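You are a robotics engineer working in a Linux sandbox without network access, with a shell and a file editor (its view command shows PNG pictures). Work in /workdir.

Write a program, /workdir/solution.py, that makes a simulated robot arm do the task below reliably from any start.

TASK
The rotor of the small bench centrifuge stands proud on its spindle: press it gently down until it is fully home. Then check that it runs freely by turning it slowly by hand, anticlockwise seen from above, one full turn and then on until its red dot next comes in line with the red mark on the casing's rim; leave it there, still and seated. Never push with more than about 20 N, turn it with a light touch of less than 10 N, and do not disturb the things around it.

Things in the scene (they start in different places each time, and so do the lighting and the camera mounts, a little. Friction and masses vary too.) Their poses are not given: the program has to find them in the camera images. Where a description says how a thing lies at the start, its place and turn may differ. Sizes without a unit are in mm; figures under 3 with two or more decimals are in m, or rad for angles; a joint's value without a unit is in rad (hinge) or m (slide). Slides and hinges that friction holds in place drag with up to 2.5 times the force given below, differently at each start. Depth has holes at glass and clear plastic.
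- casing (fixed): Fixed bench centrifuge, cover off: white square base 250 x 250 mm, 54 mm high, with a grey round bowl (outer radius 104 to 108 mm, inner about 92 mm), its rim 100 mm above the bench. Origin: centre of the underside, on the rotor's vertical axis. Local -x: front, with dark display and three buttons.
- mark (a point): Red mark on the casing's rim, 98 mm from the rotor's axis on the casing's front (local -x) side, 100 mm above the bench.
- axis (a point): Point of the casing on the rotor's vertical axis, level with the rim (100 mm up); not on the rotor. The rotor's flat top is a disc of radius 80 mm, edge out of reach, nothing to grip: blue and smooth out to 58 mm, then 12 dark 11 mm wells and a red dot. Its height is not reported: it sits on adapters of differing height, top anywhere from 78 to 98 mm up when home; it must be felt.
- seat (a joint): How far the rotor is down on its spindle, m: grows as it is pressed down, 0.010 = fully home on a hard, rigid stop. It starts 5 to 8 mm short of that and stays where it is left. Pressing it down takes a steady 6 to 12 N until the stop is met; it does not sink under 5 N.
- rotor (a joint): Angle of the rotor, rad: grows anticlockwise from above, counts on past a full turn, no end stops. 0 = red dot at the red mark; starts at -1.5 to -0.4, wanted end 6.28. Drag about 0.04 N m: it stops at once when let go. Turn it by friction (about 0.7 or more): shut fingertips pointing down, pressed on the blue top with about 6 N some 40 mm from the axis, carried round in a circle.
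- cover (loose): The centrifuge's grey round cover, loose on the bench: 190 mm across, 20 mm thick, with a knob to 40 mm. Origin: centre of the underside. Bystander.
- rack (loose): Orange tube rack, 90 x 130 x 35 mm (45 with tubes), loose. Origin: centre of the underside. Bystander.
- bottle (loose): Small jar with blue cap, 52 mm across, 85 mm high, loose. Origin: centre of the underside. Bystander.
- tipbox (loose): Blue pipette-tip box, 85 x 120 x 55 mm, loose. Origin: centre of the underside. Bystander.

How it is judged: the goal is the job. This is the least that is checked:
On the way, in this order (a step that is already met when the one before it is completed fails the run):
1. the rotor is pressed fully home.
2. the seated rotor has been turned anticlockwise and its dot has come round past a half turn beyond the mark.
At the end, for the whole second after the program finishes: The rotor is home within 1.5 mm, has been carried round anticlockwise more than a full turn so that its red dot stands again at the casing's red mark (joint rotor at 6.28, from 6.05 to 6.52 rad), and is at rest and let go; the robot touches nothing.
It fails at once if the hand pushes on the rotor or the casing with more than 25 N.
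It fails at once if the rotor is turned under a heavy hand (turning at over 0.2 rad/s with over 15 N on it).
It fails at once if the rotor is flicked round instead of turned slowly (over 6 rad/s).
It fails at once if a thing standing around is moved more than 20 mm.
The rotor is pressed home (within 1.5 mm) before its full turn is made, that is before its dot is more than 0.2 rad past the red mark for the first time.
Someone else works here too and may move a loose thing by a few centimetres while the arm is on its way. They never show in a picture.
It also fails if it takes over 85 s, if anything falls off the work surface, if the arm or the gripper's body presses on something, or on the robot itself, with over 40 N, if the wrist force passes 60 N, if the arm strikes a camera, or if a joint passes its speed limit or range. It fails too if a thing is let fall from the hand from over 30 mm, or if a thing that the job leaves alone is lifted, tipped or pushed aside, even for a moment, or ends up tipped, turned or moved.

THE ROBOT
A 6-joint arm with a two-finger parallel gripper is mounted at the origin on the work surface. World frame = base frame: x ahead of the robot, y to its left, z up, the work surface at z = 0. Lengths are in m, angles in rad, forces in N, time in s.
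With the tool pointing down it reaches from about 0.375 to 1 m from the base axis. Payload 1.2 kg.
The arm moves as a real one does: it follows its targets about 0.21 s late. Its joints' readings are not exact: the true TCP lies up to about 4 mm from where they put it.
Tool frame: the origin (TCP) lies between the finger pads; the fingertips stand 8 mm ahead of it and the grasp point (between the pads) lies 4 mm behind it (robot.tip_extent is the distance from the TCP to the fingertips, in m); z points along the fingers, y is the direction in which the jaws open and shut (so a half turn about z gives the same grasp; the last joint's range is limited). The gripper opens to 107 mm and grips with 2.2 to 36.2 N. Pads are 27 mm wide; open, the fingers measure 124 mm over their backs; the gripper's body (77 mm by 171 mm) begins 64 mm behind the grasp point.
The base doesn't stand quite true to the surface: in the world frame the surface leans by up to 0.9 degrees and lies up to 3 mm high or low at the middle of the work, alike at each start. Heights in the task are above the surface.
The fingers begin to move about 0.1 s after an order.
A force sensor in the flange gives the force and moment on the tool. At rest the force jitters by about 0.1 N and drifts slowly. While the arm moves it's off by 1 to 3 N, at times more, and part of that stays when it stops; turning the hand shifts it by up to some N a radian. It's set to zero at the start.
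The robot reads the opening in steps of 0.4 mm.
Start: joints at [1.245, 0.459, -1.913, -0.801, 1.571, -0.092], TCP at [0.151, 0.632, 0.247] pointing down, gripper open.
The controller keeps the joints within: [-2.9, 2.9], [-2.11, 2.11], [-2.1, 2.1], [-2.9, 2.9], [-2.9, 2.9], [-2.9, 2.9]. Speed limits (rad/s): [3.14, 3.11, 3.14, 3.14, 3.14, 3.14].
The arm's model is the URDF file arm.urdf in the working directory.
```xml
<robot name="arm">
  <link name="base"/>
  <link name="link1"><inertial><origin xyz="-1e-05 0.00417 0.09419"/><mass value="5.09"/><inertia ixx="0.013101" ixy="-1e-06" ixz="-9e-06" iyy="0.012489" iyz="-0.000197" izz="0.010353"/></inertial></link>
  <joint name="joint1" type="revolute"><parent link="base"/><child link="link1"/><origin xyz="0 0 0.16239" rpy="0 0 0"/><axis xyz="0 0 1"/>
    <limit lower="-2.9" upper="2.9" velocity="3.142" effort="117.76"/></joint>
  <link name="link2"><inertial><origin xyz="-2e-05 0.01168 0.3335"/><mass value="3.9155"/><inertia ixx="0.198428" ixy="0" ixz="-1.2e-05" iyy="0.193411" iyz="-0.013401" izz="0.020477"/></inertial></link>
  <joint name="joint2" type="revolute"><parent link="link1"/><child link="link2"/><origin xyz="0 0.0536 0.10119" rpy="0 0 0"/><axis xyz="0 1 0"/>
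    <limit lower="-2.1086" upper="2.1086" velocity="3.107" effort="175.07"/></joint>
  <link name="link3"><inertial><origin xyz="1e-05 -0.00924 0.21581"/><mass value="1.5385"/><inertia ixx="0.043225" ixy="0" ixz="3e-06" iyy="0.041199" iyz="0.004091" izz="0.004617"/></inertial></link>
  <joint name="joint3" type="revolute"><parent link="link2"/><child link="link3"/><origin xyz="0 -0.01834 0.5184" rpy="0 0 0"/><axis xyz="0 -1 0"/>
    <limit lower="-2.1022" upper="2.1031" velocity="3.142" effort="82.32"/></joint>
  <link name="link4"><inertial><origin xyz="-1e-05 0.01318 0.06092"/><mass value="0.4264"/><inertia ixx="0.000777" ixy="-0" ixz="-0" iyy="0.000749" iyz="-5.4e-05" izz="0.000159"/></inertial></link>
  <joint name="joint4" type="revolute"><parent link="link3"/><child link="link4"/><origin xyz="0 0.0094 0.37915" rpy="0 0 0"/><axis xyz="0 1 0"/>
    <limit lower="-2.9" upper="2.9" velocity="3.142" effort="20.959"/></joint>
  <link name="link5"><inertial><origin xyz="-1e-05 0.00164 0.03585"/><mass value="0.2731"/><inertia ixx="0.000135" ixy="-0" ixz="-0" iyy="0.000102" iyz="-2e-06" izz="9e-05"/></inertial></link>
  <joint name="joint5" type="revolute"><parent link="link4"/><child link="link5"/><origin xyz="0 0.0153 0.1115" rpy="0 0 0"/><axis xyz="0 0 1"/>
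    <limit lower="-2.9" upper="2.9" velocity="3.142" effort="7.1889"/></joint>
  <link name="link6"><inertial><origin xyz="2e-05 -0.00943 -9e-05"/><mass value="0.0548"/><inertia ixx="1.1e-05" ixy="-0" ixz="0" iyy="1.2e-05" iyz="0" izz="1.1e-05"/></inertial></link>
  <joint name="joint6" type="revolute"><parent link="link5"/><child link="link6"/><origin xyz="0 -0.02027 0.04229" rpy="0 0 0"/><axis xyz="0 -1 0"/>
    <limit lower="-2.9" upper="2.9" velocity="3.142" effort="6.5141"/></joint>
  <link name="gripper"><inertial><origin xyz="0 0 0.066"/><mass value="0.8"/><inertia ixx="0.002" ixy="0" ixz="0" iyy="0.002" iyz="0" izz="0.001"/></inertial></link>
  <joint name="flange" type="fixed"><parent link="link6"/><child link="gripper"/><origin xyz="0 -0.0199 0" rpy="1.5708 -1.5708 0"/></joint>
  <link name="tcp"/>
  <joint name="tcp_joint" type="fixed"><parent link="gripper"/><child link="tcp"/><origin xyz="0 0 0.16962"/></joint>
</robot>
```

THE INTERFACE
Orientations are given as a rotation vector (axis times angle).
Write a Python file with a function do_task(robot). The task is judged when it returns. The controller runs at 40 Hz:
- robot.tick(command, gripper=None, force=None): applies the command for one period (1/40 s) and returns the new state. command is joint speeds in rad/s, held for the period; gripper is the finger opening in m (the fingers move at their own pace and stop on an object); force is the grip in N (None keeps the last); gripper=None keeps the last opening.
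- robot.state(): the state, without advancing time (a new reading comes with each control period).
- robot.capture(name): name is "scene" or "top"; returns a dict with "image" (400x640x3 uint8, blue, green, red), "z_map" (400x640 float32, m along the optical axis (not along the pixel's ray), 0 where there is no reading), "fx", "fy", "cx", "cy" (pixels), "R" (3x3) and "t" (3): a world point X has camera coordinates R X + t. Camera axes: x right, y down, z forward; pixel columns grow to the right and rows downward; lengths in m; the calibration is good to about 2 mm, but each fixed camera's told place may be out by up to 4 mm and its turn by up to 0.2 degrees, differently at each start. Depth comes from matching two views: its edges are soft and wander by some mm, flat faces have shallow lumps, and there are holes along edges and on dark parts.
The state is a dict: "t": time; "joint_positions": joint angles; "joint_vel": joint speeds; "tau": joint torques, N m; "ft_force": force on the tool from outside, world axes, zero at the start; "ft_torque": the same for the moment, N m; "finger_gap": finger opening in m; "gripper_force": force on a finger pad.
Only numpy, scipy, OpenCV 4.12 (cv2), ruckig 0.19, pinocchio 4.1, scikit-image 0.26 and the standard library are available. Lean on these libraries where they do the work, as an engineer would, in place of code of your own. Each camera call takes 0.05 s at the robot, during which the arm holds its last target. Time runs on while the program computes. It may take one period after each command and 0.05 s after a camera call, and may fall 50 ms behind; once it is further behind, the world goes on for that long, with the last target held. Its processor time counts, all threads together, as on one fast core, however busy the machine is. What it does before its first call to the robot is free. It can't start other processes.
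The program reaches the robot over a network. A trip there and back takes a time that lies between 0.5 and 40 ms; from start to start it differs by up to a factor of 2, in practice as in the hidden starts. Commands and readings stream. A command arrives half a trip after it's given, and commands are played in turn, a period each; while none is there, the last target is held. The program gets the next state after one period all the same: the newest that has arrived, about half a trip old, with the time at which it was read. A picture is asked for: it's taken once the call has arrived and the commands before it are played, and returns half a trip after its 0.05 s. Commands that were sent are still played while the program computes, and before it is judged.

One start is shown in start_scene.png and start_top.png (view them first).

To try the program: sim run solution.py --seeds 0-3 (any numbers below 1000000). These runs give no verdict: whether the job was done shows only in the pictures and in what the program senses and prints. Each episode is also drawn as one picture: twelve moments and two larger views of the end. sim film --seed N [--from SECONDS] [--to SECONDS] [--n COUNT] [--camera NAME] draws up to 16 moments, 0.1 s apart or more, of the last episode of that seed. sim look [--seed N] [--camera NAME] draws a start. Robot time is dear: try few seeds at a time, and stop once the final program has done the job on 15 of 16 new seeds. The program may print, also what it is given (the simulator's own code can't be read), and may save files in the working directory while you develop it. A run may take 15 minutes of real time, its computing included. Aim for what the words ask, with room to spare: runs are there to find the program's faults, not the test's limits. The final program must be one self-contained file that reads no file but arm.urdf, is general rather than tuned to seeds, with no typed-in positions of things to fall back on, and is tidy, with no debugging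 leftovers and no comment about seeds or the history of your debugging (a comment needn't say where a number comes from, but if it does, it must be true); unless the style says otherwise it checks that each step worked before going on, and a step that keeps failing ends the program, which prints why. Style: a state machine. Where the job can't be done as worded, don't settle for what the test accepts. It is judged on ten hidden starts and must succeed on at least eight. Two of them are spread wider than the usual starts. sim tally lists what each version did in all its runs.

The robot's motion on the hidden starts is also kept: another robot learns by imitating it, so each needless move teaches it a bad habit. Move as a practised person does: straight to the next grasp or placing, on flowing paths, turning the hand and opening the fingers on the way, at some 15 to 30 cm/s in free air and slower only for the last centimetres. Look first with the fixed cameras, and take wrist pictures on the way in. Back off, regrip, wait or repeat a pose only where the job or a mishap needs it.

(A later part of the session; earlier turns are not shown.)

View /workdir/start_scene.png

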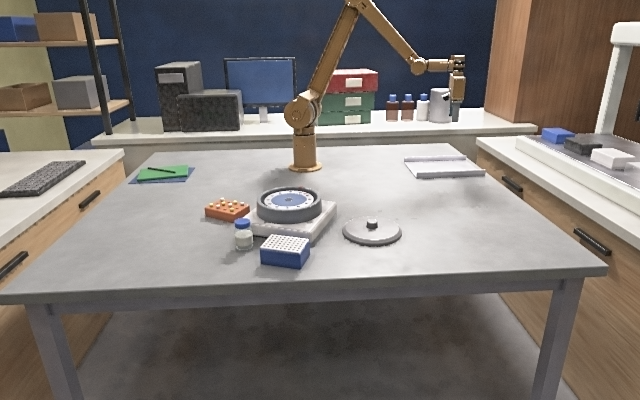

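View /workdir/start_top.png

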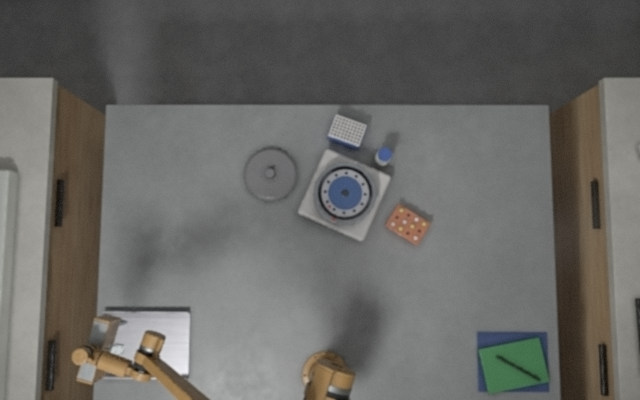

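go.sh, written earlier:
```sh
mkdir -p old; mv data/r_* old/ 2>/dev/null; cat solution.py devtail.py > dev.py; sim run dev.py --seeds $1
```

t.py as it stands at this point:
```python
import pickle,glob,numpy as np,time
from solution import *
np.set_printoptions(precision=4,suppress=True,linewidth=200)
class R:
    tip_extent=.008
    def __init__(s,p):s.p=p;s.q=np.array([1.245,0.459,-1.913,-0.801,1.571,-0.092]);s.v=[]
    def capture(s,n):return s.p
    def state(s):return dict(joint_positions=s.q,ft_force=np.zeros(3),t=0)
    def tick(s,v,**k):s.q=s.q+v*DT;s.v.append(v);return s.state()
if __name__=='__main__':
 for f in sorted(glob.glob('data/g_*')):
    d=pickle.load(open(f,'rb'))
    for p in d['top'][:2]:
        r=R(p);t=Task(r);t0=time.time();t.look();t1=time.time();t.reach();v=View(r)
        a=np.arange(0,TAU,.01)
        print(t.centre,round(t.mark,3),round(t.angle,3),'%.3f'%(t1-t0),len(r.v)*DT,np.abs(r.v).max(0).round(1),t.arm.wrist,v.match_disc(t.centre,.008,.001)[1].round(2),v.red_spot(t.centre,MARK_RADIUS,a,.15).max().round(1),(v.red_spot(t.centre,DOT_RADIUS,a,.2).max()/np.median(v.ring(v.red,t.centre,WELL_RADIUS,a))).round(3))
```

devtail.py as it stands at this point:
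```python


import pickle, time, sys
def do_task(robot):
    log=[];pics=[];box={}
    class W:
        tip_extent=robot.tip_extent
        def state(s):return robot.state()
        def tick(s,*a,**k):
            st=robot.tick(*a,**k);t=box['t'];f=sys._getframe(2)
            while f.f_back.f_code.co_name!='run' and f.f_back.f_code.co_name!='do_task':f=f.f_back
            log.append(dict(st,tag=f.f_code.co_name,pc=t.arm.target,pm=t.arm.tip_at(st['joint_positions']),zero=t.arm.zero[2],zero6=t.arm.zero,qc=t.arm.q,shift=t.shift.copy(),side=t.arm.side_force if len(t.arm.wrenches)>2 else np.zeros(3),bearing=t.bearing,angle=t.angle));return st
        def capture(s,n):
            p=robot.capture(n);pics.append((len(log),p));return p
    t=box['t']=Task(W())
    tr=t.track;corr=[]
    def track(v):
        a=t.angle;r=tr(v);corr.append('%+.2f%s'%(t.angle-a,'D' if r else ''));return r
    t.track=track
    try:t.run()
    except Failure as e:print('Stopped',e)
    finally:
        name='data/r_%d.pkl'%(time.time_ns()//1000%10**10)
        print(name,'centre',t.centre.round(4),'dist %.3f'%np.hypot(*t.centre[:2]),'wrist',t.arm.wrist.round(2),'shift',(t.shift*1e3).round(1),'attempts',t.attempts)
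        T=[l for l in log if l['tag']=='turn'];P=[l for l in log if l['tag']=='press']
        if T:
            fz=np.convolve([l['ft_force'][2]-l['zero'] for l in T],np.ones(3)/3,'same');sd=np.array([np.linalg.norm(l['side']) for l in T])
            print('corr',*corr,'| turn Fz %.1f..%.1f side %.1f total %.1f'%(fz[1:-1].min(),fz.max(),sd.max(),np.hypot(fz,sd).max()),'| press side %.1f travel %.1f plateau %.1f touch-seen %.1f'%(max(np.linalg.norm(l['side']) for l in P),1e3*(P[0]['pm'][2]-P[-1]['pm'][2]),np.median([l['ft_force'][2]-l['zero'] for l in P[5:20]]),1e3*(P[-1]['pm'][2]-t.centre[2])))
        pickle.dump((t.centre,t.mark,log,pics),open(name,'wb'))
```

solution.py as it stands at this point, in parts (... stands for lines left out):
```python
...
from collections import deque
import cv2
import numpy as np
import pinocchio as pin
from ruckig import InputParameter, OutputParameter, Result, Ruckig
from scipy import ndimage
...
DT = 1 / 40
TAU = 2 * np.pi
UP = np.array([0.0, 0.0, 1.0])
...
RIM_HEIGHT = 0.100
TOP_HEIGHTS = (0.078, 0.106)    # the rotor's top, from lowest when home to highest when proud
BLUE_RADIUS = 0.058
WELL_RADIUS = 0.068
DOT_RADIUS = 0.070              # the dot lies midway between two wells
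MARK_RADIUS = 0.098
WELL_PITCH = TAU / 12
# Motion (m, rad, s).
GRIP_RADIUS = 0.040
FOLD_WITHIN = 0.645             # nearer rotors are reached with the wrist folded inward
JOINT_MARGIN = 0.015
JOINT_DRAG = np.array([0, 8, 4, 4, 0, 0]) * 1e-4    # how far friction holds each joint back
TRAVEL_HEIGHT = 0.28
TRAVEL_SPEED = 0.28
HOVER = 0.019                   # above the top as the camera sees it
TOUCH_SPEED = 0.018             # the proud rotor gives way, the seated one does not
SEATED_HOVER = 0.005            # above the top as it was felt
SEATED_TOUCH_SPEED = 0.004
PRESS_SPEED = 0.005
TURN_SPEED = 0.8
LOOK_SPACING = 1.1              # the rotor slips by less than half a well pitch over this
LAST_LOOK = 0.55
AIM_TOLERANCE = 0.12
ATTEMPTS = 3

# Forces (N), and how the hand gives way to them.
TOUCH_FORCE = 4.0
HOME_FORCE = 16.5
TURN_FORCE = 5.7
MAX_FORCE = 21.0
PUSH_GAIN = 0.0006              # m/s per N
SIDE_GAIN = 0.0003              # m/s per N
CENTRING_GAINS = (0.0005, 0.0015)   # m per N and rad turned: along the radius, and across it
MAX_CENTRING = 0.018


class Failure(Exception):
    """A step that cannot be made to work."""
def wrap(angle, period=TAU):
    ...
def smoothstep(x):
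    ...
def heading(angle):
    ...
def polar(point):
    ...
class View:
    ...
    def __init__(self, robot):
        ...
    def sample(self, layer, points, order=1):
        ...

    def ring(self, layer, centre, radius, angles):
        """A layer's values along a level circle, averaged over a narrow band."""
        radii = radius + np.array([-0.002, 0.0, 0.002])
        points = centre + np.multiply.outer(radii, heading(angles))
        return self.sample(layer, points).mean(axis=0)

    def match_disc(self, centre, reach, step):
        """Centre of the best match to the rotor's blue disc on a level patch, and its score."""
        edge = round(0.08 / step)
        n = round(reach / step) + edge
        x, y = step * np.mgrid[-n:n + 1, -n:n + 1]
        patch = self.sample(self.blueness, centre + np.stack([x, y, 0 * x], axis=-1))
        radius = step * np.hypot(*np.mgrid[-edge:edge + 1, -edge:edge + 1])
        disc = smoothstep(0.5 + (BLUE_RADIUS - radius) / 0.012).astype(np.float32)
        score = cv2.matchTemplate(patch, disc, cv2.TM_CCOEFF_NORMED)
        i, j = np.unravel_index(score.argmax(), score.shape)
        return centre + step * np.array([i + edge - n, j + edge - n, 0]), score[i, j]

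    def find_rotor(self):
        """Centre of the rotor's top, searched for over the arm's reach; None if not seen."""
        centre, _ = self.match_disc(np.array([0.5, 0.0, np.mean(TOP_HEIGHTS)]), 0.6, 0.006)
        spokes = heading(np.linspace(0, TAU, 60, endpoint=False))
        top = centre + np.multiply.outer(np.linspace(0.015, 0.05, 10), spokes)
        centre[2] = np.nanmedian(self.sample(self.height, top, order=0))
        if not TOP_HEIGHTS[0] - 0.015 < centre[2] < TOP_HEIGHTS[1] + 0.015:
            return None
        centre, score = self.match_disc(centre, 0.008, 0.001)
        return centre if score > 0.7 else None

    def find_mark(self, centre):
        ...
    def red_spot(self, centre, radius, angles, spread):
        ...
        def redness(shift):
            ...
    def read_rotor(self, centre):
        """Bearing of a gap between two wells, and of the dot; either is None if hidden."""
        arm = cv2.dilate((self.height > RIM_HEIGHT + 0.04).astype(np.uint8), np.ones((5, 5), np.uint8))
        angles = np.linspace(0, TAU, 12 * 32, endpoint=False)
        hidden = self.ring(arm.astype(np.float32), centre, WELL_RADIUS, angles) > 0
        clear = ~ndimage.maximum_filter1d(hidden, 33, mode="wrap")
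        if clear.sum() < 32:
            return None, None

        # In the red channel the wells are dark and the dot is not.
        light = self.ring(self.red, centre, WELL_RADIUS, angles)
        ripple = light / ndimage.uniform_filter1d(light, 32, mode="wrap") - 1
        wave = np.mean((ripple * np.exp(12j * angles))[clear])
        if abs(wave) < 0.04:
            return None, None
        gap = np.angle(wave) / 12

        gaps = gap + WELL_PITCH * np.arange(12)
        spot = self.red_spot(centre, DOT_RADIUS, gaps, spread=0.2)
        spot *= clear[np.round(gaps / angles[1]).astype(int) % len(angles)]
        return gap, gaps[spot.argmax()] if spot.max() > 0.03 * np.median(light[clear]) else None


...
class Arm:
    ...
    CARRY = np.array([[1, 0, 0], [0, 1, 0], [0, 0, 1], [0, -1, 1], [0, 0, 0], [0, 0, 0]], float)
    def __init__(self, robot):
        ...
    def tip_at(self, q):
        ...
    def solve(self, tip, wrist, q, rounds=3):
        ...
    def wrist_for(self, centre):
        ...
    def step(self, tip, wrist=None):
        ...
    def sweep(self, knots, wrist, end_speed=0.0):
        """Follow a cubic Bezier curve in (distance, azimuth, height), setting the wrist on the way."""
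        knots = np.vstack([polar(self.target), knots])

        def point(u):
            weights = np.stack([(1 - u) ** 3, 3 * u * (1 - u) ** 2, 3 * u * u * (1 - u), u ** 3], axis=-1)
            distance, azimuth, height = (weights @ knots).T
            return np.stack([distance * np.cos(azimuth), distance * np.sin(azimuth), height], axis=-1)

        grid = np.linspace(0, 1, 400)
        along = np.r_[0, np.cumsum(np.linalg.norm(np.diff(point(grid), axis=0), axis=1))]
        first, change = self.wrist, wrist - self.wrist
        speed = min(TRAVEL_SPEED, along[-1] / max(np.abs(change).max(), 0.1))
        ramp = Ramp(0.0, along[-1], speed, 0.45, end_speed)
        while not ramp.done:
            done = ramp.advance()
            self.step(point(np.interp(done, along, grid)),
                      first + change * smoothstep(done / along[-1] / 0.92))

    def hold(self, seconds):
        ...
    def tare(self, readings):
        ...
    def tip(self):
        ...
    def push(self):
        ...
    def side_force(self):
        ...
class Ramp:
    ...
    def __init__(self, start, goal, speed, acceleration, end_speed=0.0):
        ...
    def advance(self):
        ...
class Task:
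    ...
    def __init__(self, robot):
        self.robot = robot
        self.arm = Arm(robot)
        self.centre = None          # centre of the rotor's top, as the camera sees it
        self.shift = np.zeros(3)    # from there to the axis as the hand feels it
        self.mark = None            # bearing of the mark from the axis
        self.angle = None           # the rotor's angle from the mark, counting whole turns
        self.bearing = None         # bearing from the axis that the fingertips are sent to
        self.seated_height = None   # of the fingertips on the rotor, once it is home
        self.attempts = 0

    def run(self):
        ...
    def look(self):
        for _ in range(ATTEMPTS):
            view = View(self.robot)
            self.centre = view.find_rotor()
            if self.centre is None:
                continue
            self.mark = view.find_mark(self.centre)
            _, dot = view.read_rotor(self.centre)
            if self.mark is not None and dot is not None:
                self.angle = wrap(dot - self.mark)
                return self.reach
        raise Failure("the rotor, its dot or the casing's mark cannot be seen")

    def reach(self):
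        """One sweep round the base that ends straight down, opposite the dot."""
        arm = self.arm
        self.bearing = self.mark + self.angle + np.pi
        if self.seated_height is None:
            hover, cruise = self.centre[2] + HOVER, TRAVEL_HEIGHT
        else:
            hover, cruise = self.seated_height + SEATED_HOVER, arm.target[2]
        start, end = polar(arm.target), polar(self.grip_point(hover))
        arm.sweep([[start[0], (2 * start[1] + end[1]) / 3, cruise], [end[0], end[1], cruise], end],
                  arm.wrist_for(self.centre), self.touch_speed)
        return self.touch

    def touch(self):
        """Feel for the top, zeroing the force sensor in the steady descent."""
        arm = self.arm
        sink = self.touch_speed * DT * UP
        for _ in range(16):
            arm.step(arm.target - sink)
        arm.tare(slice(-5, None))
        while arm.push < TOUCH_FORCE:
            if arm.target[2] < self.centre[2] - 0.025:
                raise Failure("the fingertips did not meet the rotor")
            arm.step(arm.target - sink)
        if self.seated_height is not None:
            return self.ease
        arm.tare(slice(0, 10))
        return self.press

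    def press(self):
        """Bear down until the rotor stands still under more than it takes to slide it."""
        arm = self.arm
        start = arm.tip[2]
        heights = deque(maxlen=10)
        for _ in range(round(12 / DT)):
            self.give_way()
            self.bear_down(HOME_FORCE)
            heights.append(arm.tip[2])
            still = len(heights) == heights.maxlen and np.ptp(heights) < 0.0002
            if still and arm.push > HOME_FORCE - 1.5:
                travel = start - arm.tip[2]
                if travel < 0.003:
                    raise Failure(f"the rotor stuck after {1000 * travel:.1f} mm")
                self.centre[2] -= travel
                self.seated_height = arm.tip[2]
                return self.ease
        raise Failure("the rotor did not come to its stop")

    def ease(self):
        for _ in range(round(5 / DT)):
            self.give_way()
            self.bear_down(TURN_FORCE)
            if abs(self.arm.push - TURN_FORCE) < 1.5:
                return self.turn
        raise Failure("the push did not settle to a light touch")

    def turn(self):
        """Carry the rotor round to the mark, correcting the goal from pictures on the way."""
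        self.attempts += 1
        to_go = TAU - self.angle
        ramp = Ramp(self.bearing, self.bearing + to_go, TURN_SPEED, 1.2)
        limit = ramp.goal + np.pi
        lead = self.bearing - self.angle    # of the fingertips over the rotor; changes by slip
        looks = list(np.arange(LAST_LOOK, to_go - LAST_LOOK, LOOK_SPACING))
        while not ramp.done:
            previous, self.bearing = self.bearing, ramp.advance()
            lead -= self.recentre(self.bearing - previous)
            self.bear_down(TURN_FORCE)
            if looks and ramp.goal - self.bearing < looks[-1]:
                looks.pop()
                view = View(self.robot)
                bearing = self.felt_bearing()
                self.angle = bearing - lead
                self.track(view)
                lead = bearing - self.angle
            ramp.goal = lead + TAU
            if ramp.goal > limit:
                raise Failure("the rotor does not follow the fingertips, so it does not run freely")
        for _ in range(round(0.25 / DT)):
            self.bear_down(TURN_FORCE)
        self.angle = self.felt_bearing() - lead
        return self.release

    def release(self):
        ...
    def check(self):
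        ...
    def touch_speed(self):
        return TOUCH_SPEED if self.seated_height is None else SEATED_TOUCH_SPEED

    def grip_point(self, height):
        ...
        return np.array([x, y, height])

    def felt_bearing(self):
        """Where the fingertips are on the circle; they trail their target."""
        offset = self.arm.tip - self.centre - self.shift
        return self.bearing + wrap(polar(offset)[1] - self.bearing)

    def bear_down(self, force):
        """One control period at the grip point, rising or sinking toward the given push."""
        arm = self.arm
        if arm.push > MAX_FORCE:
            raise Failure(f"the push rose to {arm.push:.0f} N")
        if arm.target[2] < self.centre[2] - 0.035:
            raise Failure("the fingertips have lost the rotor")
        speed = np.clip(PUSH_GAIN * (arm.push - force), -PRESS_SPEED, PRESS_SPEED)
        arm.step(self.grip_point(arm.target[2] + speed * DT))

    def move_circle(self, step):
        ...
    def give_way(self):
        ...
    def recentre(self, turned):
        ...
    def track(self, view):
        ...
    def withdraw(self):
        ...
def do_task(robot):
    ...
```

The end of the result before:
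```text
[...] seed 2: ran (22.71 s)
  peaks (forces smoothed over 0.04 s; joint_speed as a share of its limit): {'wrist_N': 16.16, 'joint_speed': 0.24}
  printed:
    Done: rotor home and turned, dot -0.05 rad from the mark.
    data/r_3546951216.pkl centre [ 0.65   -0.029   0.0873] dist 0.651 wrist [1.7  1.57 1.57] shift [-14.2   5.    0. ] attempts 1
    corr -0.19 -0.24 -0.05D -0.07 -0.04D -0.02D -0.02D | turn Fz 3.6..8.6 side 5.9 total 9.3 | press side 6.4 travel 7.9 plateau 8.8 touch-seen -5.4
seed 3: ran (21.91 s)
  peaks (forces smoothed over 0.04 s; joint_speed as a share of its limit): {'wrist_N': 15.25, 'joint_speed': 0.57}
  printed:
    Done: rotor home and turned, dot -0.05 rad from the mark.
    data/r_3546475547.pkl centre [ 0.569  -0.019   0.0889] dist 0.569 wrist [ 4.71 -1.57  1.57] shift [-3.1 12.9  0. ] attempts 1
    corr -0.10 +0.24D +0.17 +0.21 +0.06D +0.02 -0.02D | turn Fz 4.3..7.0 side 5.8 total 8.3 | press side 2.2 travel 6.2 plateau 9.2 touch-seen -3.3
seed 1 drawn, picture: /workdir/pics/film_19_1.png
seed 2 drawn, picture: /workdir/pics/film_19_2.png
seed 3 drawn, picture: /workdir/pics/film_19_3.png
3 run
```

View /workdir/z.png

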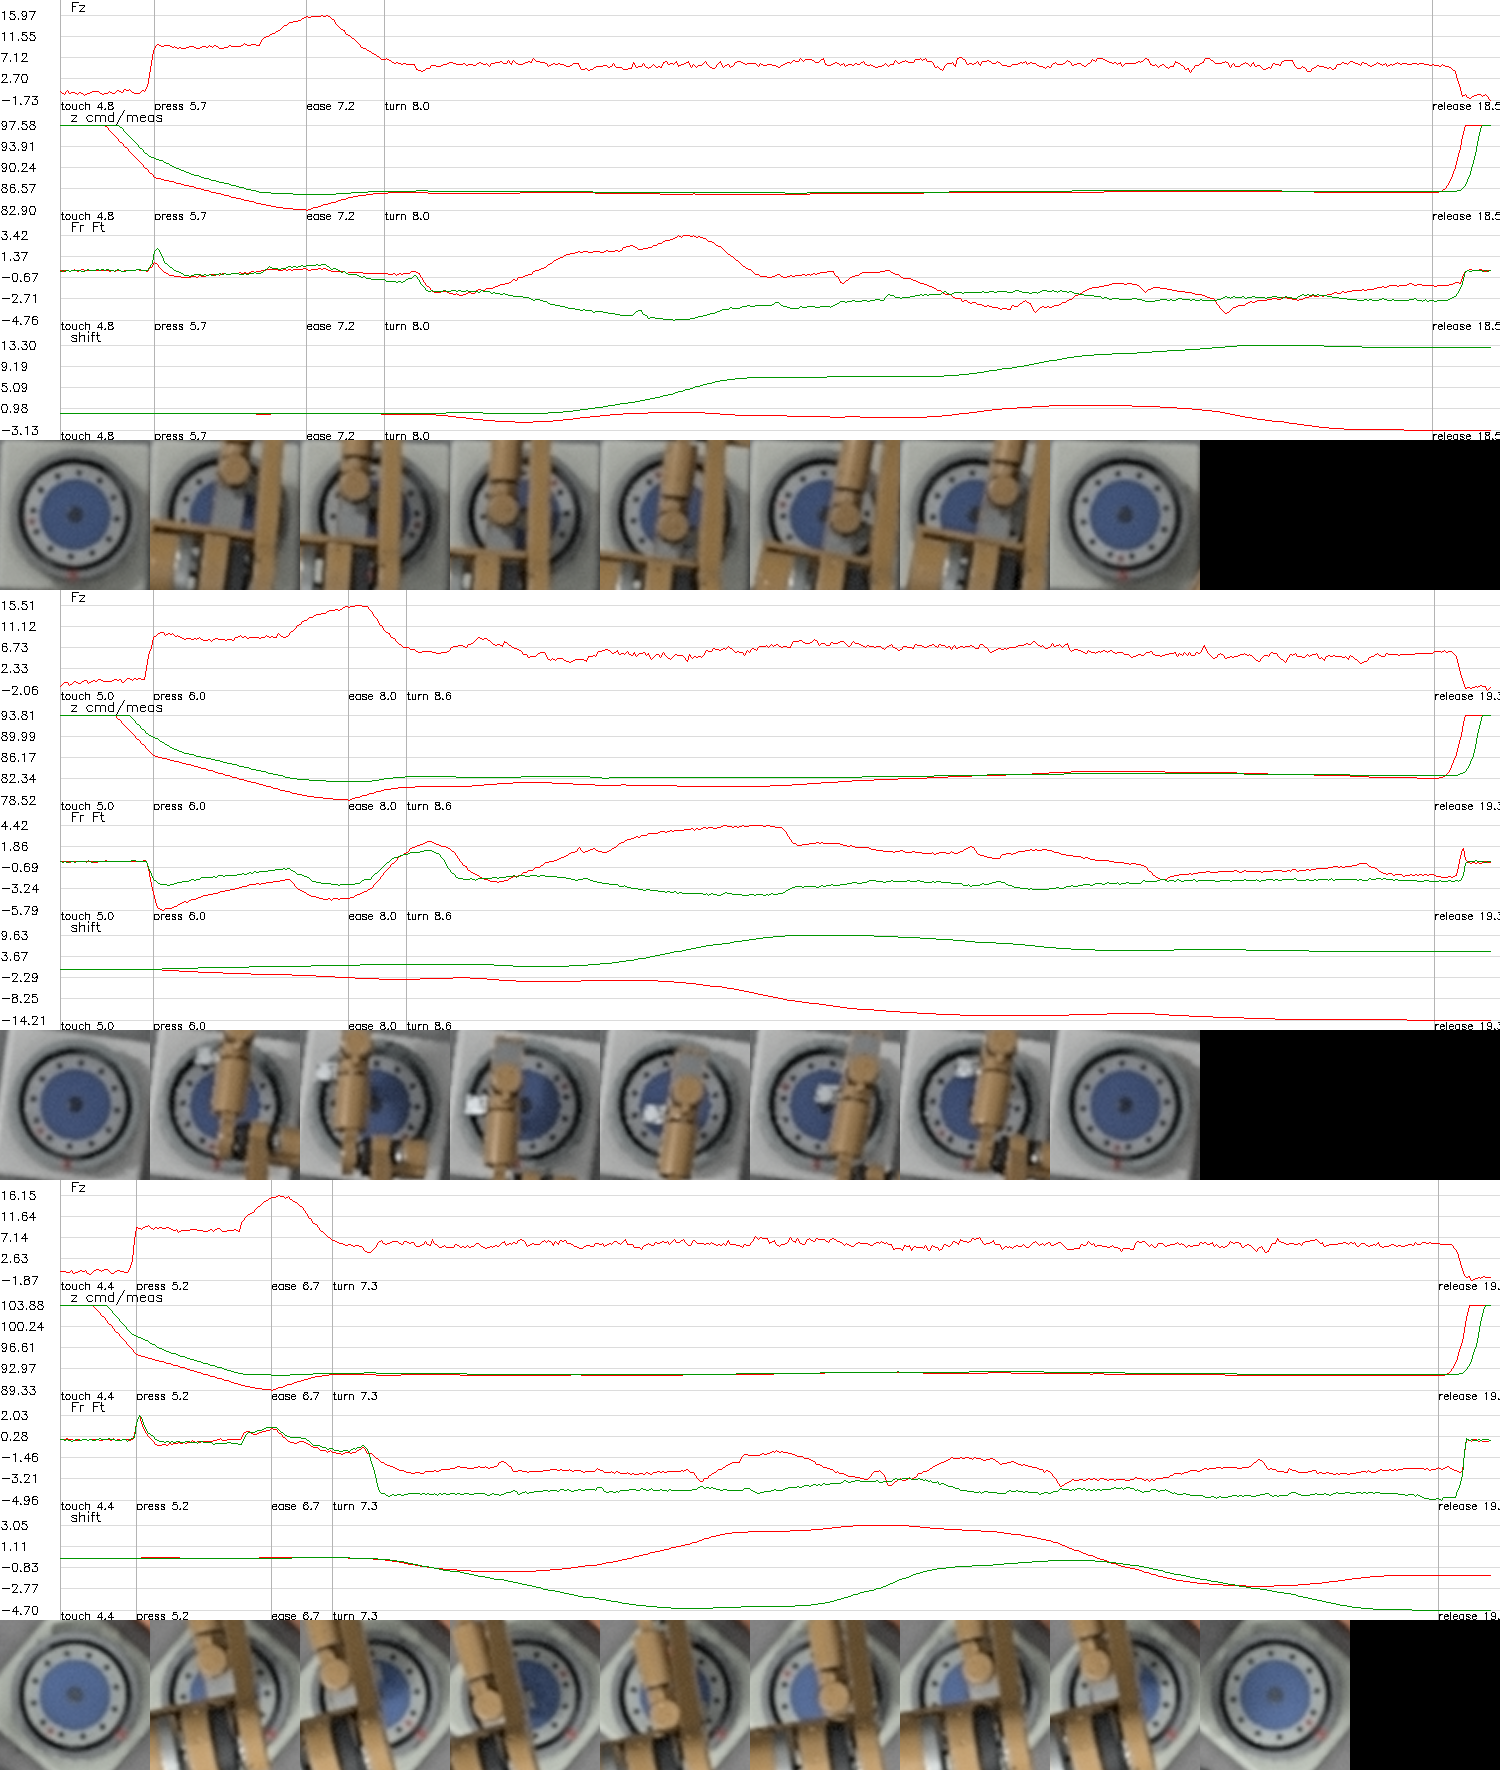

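```bash
cd /workdir; python3 - <<'E'
s=open('solution.py').read()
def rep(a,b):
    global s
    assert s.count(a)==1,a
    s=s.replace(a,b)
rep("HOME_FORCE = 16.5","HOME_FORCE = 17.0")
rep("SEATED_HOVER = 0.005","SEATED_HOVER = 0.006")
rep("AIM_TOLERANCE = 0.12\n","OVERRUN = 0.04                  # the arm's flex leaves the rotor about this far behind\nAIM_TOLERANCE = 0.14\n")
rep("        to_go = TAU - self.angle\n","        aim = TAU + np.copysign(OVERRUN, TAU - self.angle)\n        to_go = aim - self.angle\n")
rep("ramp.goal = lead + TAU","ramp.goal = lead + aim")
open('solution.py','w').write(s)
E
cat > d.py <<'E'
import pickle,glob,numpy as np,re
src=open('solution.py').read().replace("        return gap, gaps[spot","        REC.append(np.r_[np.sort(spot)[-2:]/np.median(light[clear]),abs(wave),clear.sum()])\n        return gap, gaps[spot")
REC=[];exec(src)
from t import R
np.set_printoptions(precision=3,suppress=True,linewidth=200)
for f in glob.glob('data/r_*')+glob.glob('old/r_*'):
    c,m,L,P=pickle.load(open(f,'rb'))
    for i,p in P:View(R(p)).read_rotor(c)
A=np.array(REC);print('best',np.sort(A[:,1]));print('second',np.sort(A[:,0])[-10:]);print('wave',np.sort(A[:,2])[:10],np.sort(A[:,3])[:10])
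E
python3 d.py
cat > w.py <<'E'
from solution import *
from t import R
bad=0;vm=0;zm=1;n=0;q4=0
for r in [.39,.42,.48,.55,.6,.644,.646,.66,.68,.72,.8,.88]:
  for az in(-.8,0,.4,.8):
    for b in np.arange(0,TAU,TAU/6):
        ro=R(None);t=Task(ro);t.centre=r*heading(np.array(az))+UP*(.11 if n%2 else .075);t.mark=az+np.pi+.3;t.angle=b+az-t.mark-np.pi;n+=1;a=t.arm
        try:
            st='reach';t.reach();V=np.array(ro.v);vm=max(vm,abs(V).max())
            Q=R(None).q+np.cumsum(V,0)*DT;q4=max(q4,Q[:,3].max())
            for q in Q[::5]:
                a.tip_at(q);T=a.data.oMf[a.frame];zm=min(zm,min(T.act(np.array([x,y,z]))[2] for x in(-.04,.04) for y in(-.086,.086) for z in(-.076,-.178)))
            st='edge';t.shift=MAX_CENTRING*heading(np.array(t.bearing));a.step(t.grip_point(t.centre[2]-.01));a.step(t.grip_point(t.centre[2]-.01))
            st='withdraw';t.withdraw();st='again';t.seated_height=t.centre[2]-.01;t.reach()
        except Failure as e:print(r,az,round(b,1),t.centre[2],st,a.q.round(2))
print(n,vm,zm,q4)
E
python3 w.py
```

```text
best [-0.    -0.    -0.    -0.    -0.    -0.    -0.    -0.    -0.    -0.    -0.    -0.    -0.    -0.    -0.    -0.    -0.    -0.    -0.    -0.    -0.    -0.    -0.    -0.    -0.     0.     0.001  0.001
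  0.001  0.002  0.002  0.002  0.003  0.003  0.004  0.065  0.067  0.068  0.069  0.07   0.07   0.072  0.074  0.075  0.075  0.076  0.076  0.078  0.08   0.081  0.088  0.088  0.092  0.093  0.093  0.093
  0.095  0.098  0.101  0.107  0.112  0.113  0.113  0.114  0.119  0.124  0.127]
second [0.    0.    0.001 0.001 0.001 0.001 0.001 0.001 0.001 0.004]
wave [0.057 0.063 0.072 0.074 0.075 0.077 0.077 0.078 0.079 0.079] [34. 35. 37. 44. 45. 46. 49. 52. 55. 56.]
Traceback (most recent call last):
  File "/workdir/w.py", line 9, in <module>
    st='reach';t.reach();V=np.array(ro.v);vm=max(vm,abs(V).max())
               ~~~~~~~^^
  File "/workdir/solution.py", line 355, in reach
    arm.sweep([[start[0], (2 * start[1] + end[1]) / 3, cruise], [end[0], end[1], cruise], end],
    ~~~~~~~~~^^^^^^^^^^^^^^^^^^^^^^^^^^^^^^^^^^^^^^^^^^^^^^^^^^^^^^^^^^^^^^^^^^^^^^^^^^^^^^^^^^
  File "/workdir/solution.py", line 256, in sweep
    self.step(point(np.interp(done, along, grid)),
    ~~~~~~~~~^^^^^^^^^^^^^^^^^^^^^^^^^^^^^^^^^^^^^
  File "/workdir/solution.py", line 238, in step
    self.wrenches.append(np.r_[self.state["ft_force"], self.state["ft_torque"]])
                                                       ~~~~~~~~~~^^^^^^^^^^^^^
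KeyError: 'ft_torque'
```

```bash
cd /workdir; sed -i 's/ft_force=np.zeros(3),/ft_force=np.zeros(3),ft_torque=np.zeros(3),/' t.py; python3 w.py
```

```text
0.644 -0.8 0.0 0.075 reach [-0.69  1.09 -0.72  2.88 -1.55  1.56]
288 2.0389362516631753 0.15558620478990892 2.8715523397424128
```

```bash
cd /workdir; python3 - <<'E'
s=open('solution.py').read()
a=s.index("        arm.sweep([[start[0], (2");b=s.index("        return self.touch")
s=s[:a]+'''        leave = [start[0], (2 * start[1] + end[1]) / 3, cruise]
        arrive = [(end[0] + polar(self.centre)[0]) / 2, end[1], cruise]
        arm.sweep([leave, arrive, end], arm.wrist_for(self.centre), self.touch_speed)
'''+s[b:]
open('solution.py','w').write(s)
E
python3 w.py
for p in "4 -0.4" "5 0.4"; do set -- $p; cat solution.py devtail.py | sed "s/aim = TAU + np.copysign(OVERRUN, TAU - self.angle)/& + ($2 if self.attempts == 1 else 0)/" > fault.py; sim run fault.py --seeds $1; done; python3 an.py $(ls -t data/r_*|head -2) >/dev/null
```

View /workdir/z.png

```text
288 2.034584469138741 0.15558620478990873 2.8616039693285416
seed 4: ran (28.03 s)
  peaks (forces smoothed over 0.04 s; joint_speed as a share of its limit): {'wrist_N': 15.84, 'joint_speed': 0.55}
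  printed:
    Done: rotor home and turned, dot -0.04 rad from the mark.
    data/r_3620222763.pkl centre [ 0.554  -0.059   0.0924] dist 0.557 wrist [ 4.71 -1.57  1.57] shift [ 3.5 10.5  0. ] attempts 2
    corr -0.04 +0.05 +0.24D +0.00 +0.36D +0.00D -0.01D -0.05D | turn Fz 3.9..7.8 side 5.4 total 8.3 | press side 2.6 travel 5.6 plateau 9.1 touch-seen 0.1
seed 4 drawn, picture: /workdir/pics/film_20_4.png
1 run
seed 5: ran (29.66 s)
  peaks (forces smoothed over 0.04 s; joint_speed as a share of its limit): {'wrist_N': 16.69, 'joint_speed': 0.24}
  printed:
    Done: rotor home and turned, dot +0.01 rad from the mark.
    data/r_3633321783.pkl centre [ 0.671  -0.028   0.0806] dist 0.672 wrist [1.62 1.57 1.57] shift [-7.3  8.7  0. ] attempts 2
    corr -0.16 -0.06D +0.01D -0.07 -0.06D -0.09D -0.05D +0.04D | turn Fz 2.4..8.9 side 6.1 total 9.9 | press side 7.7 travel 8.5 plateau 9.6 touch-seen 5.3
seed 5 drawn, picture: /workdir/pics/film_21_5.png
1 run
```

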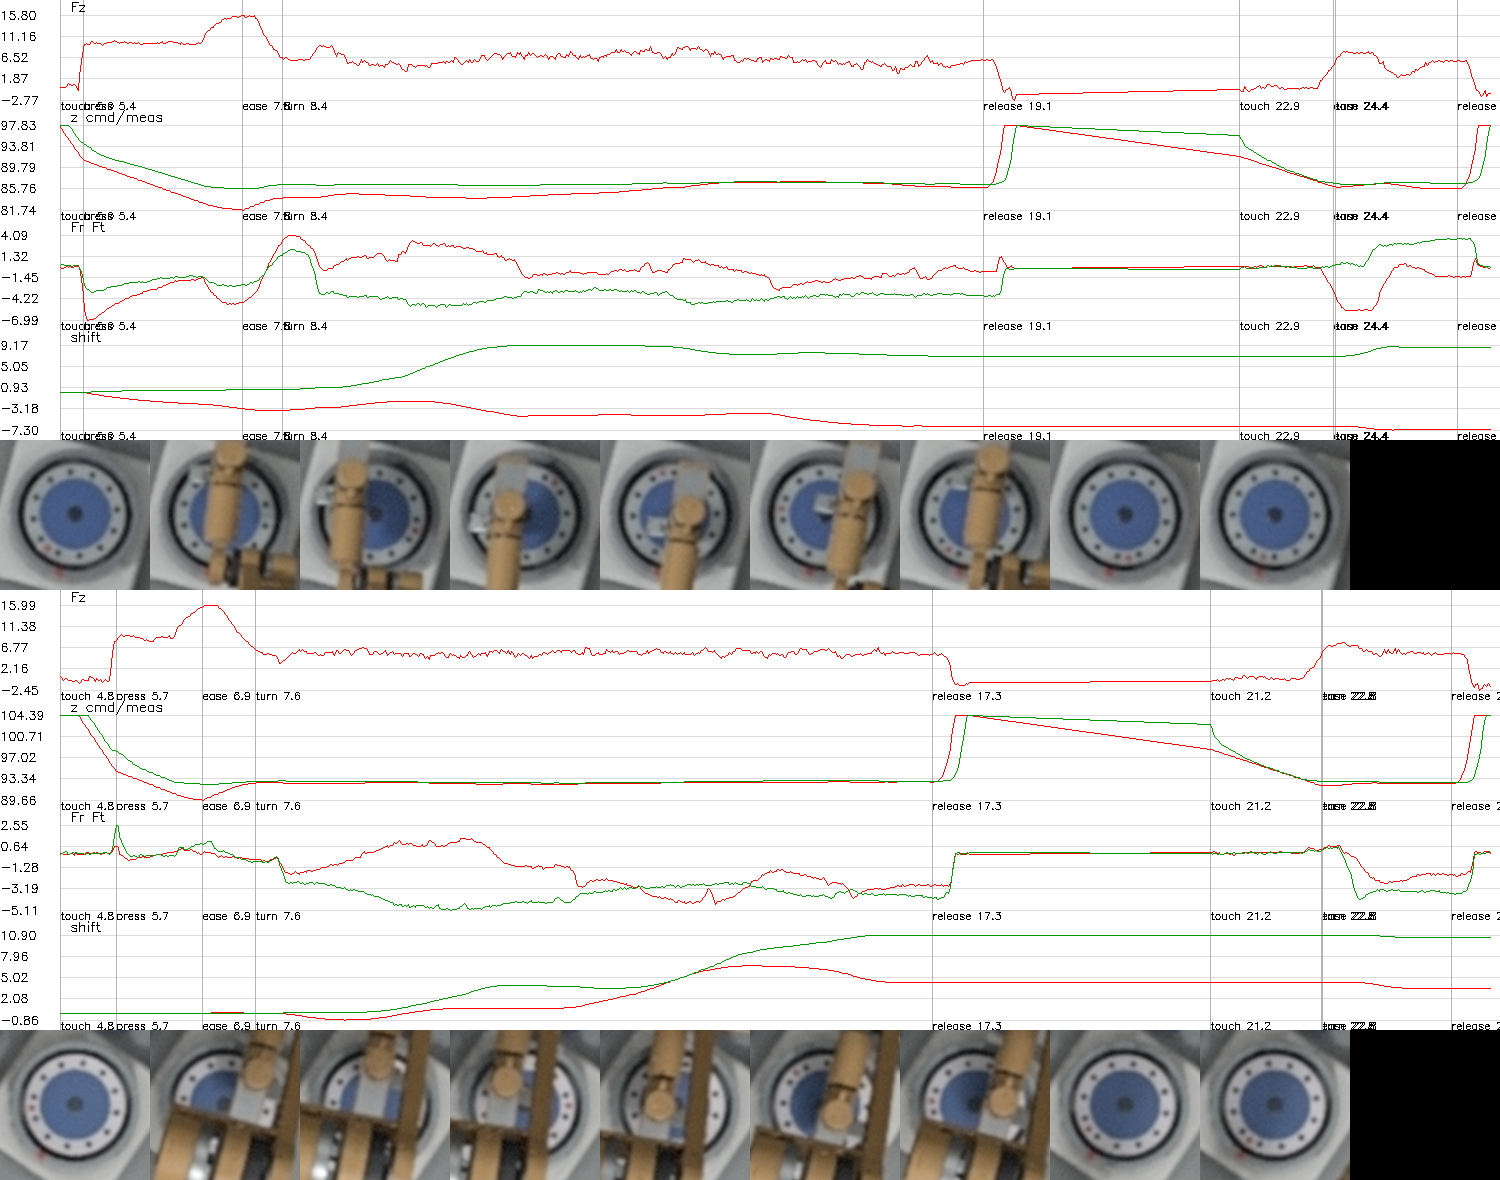

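```bash
cd /workdir; python3 - <<'E'
s=open('solution.py').read()
def rep(a,b):
    global s
    assert s.count(a)==1,a
    s=s.replace(a,b)
rep('''        spokes = heading(np.linspace(0, TAU, 60, endpoint=False))
        top = centre + np.multiply.outer(np.linspace(0.015, 0.05, 10), spokes)
        centre[2] = np.nanmedian(self.sample(self.height, top, order=0))
''','''        centre[2] = np.nanmedian(self.heights_round(centre, 0.015, 0.05))
''')
rep('''    def match_disc''','''    def heights_round(self, centre, inner, outer):
        spokes = heading(np.linspace(0, TAU, 60, endpoint=False))
        points = centre + np.multiply.outer(np.linspace(inner, outer, 10), spokes)
        return self.sample(self.height, points, order=0)

    def bench_height(self, centre):
        """Height at which the bench is seen round the casing; mostly the camera's own error."""
        heights = self.heights_round(np.array([centre[0], centre[1], 0.0]), 0.2, 0.35)
        return np.median(heights[np.abs(heights) < 0.025])

    def match_disc''')
rep("HOVER = 0.019                   # above the top as the camera sees it","HOVER = 0.017                   # above the top as it was seen")
rep("TURN_FORCE = 5.7","TURN_FORCE = 5.5")
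rep("SIDE_GAIN = 0.0003 ","SIDE_GAIN = 0.0004 ")
rep("        self.seated_height = None   # of the fingertips on the rotor, once it is home\n","        self.top = None             # height of the top for the fingertips: first seen, then felt\n        self.seated = False\n")
rep("                self.angle = wrap(dot - self.mark)\n","                self.angle = wrap(dot - self.mark)\n                self.top = self.centre[2] - view.bench_height(self.centre)\n")
rep('''        if self.seated_height is None:
            hover, cruise = self.centre[2] + HOVER, TRAVEL_HEIGHT
        else:
            hover, cruise = self.seated_height + SEATED_HOVER, arm.target[2]
        start, end = polar(arm.target), polar(self.grip_point(hover))
''','''        hover, cruise = (SEATED_HOVER, arm.target[2]) if self.seated else (HOVER, TRAVEL_HEIGHT)
        start, end = polar(arm.target), polar(self.grip_point(self.top + hover))
''')
rep("self.centre[2] - 0.025","self.top - 0.02")
rep("self.centre[2] - 0.035","self.top - 0.03")
rep("        if self.seated_height is not None:","        if self.seated:")
rep("self.seated_height = arm.tip[2]","self.top, self.seated = arm.tip[2], True")
rep("TOUCH_SPEED if self.seated_height is None else SEATED_TOUCH_SPEED","SEATED_TOUCH_SPEED if self.seated else TOUCH_SPEED")
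rep('''    def ease(self):
''','''    def ease(self):
        """Bring the load down to a light touch before the rotor is moved."""
        arm = self.arm
''')
rep("if abs(self.arm.push - TURN_FORCE) < 1.5:","if abs(arm.push - TURN_FORCE) < 1.5 and np.linalg.norm(arm.side_force) < 2.5:")
rep('''        while not ramp.done:
            previous,''','''        # The arm is softer the further it reaches, and the push is corrected the faster.
        gain = PUSH_GAIN * min((polar(self.centre)[0] / 0.55) ** 2, 1.7)
        while not ramp.done:
            previous,''')
rep('''previous)
            self.bear_down(TURN_FORCE)''','''previous)
            self.bear_down(TURN_FORCE, gain)''')
rep("def bear_down(self, force):","def bear_down(self, force, gain=PUSH_GAIN):")
rep("np.clip(PUSH_GAIN * (","np.clip(gain * (")
open('solution.py','w').write(s)
d=open('devtail.py').read()
d=d.replace("1e3*(P[-1]['pm'][2]-t.centre[2])","1e3*(P[0]['pm'][2]-P[0]['top'])").replace("bearing=t.bearing,","bearing=t.bearing,top=t.top,")
open('devtail.py','w').write(d)
E
sed -i "s/t.mark=az+np.pi+.3;/&t.top=t.centre[2];/; s/t.seated_height=t.centre\[2\]-.01/t.seated=True;t.top-=.01/" w.py; python3 w.py; sh go.sh 5-10;  python3 an.py $(ls data/r_*|head -3) >/dev/null
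```

View /workdir/z.png

```text
288 2.0333329447157915 0.15358670624710588 2.859530188309504
seed 5: ran (23.72 s)
  peaks (forces smoothed over 0.04 s; joint_speed as a share of its limit): {'wrist_N': 16.44, 'joint_speed': 0.24}
  printed:
    Done: rotor home and turned, dot -0.07 rad from the mark.
    data/r_3697608607.pkl centre [ 0.671  -0.028   0.0808] dist 0.672 wrist [1.61 1.57 1.57] shift [-6.2  6.8  0. ] attempts 1
    corr -0.10 -0.13D +0.03D -0.01 -0.09D -0.10D -0.09D | turn Fz 3.9..8.0 side 6.3 total 9.1 | press side 8.0 travel 8.4 plateau 10.0 touch-seen 0.1
seed 6: ran (21.9 s)
  peaks (forces smoothed over 0.04 s; joint_speed as a share of its limit): {'wrist_N': 16.43, 'joint_speed': 0.54}
  printed:
    Done: rotor home and turned, dot -0.00 rad from the mark.
    data/r_3697551800.pkl centre [ 0.533  -0.08    0.0866] dist 0.539 wrist [ 4.71 -1.57  1.57] shift [-1.8 13.3  0. ] attempts 1
    corr -0.06 +0.23D +0.00 +0.33D +0.04D +0.02 -0.01D | turn Fz 4.3..6.9 side 6.0 total 8.1 | press side 2.5 travel 6.4 plateau 10.2 touch-seen -1.7
seed 7: ran (21.06 s)
  peaks (forces smoothed over 0.04 s; joint_speed as a share of its limit): {'wrist_N': 16.0, 'joint_speed': 0.61}
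  printed:
    Done: rotor home and turned, dot -0.05 rad from the mark.
    data/r_3696920121.pkl centre [0.598  0.114  0.0714] dist 0.609 wrist [ 4.71 -1.57  1.57] shift [-3.5 10.9  0. ] attempts 1
    corr -0.06 +0.11D +0.22D +0.24 +0.12D -0.01 -0.05D | turn Fz 4.4..6.6 side 5.7 total 8.3 | press side 2.6 travel 6.0 plateau 8.9 touch-seen 1.2
seed 8: ran (21.56 s)
  peaks (forces smoothed over 0.04 s; joint_speed as a share of its limit): {'wrist_N': 16.22, 'joint_speed': 0.62}
  printed:
    Done: rotor home and turned, dot -0.06 rad from the mark.
    data/r_3698838738.pkl centre [0.57   0.124  0.0902] dist 0.583 wrist [ 4.71 -1.57  1.57] shift [-4.8  9.1  0. ] attempts 1
    corr -0.02 +0.18D +0.21 +0.16 +0.04D -0.05 -0.06D | turn Fz 4.5..6.8 side 5.0 total 8.1 | press side 2.4 travel 8.1 plateau 9.6 touch-seen -0.9
seed 9: ran (23.9 s)
  peaks (forces smoothed over 0.04 s; joint_speed as a share of its limit): {'wrist_N': 16.06, 'joint_speed': 0.21}
  printed:
    Done: rotor home and turned, dot -0.01 rad from the mark.
    data/r_3708806788.pkl centre [ 0.684  -0.155   0.0906] dist 0.701 wrist [1.57 1.57 1.57] shift [-5.2 10.3  0. ] attempts 1
    corr -0.05 +0.13D +0.09D +0.19D +0.06D -0.07D -0.01D | turn Fz 3.8..8.8 side 5.1 total 9.6 | press side 7.5 travel 8.0 plateau 8.0 touch-seen 2.3
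seed 10: ran (21.12 s)
  peaks (forces smoothed over 0.04 s; joint_speed as a share of its limit): {'wrist_N': 15.73, 'joint_speed': 0.57}
  printed:
    Done: rotor home and turned, dot -0.11 rad from the mark.
    data/r_3707437963.pkl centre [ 0.55   -0.025   0.0845] dist 0.551 wrist [ 4.71 -1.57  1.57] shift [-1.4  9.7  0. ] attempts 1
    corr -0.08 +0.04 +0.17D +0.18 +0.06D -0.08 -0.12D | turn Fz 4.4..6.9 side 5.4 total 8.2 | press side 2.7 travel 7.0 plateau 10.2 touch-seen -1.1
seed 5 drawn, picture: /workdir/pics/film_27_5.png
seed 6 drawn, picture: /workdir/pics/film_27_6.png
seed 7 drawn, picture: /workdir/pics/film_27_7.png
seed 8 drawn, picture: /workdir/pics/film_27_8.png
seed 9 drawn, picture: /workdir/pics/film_27_9.png
seed 10 drawn, picture: /workdir/pics/film_27_10.png
6 run
```

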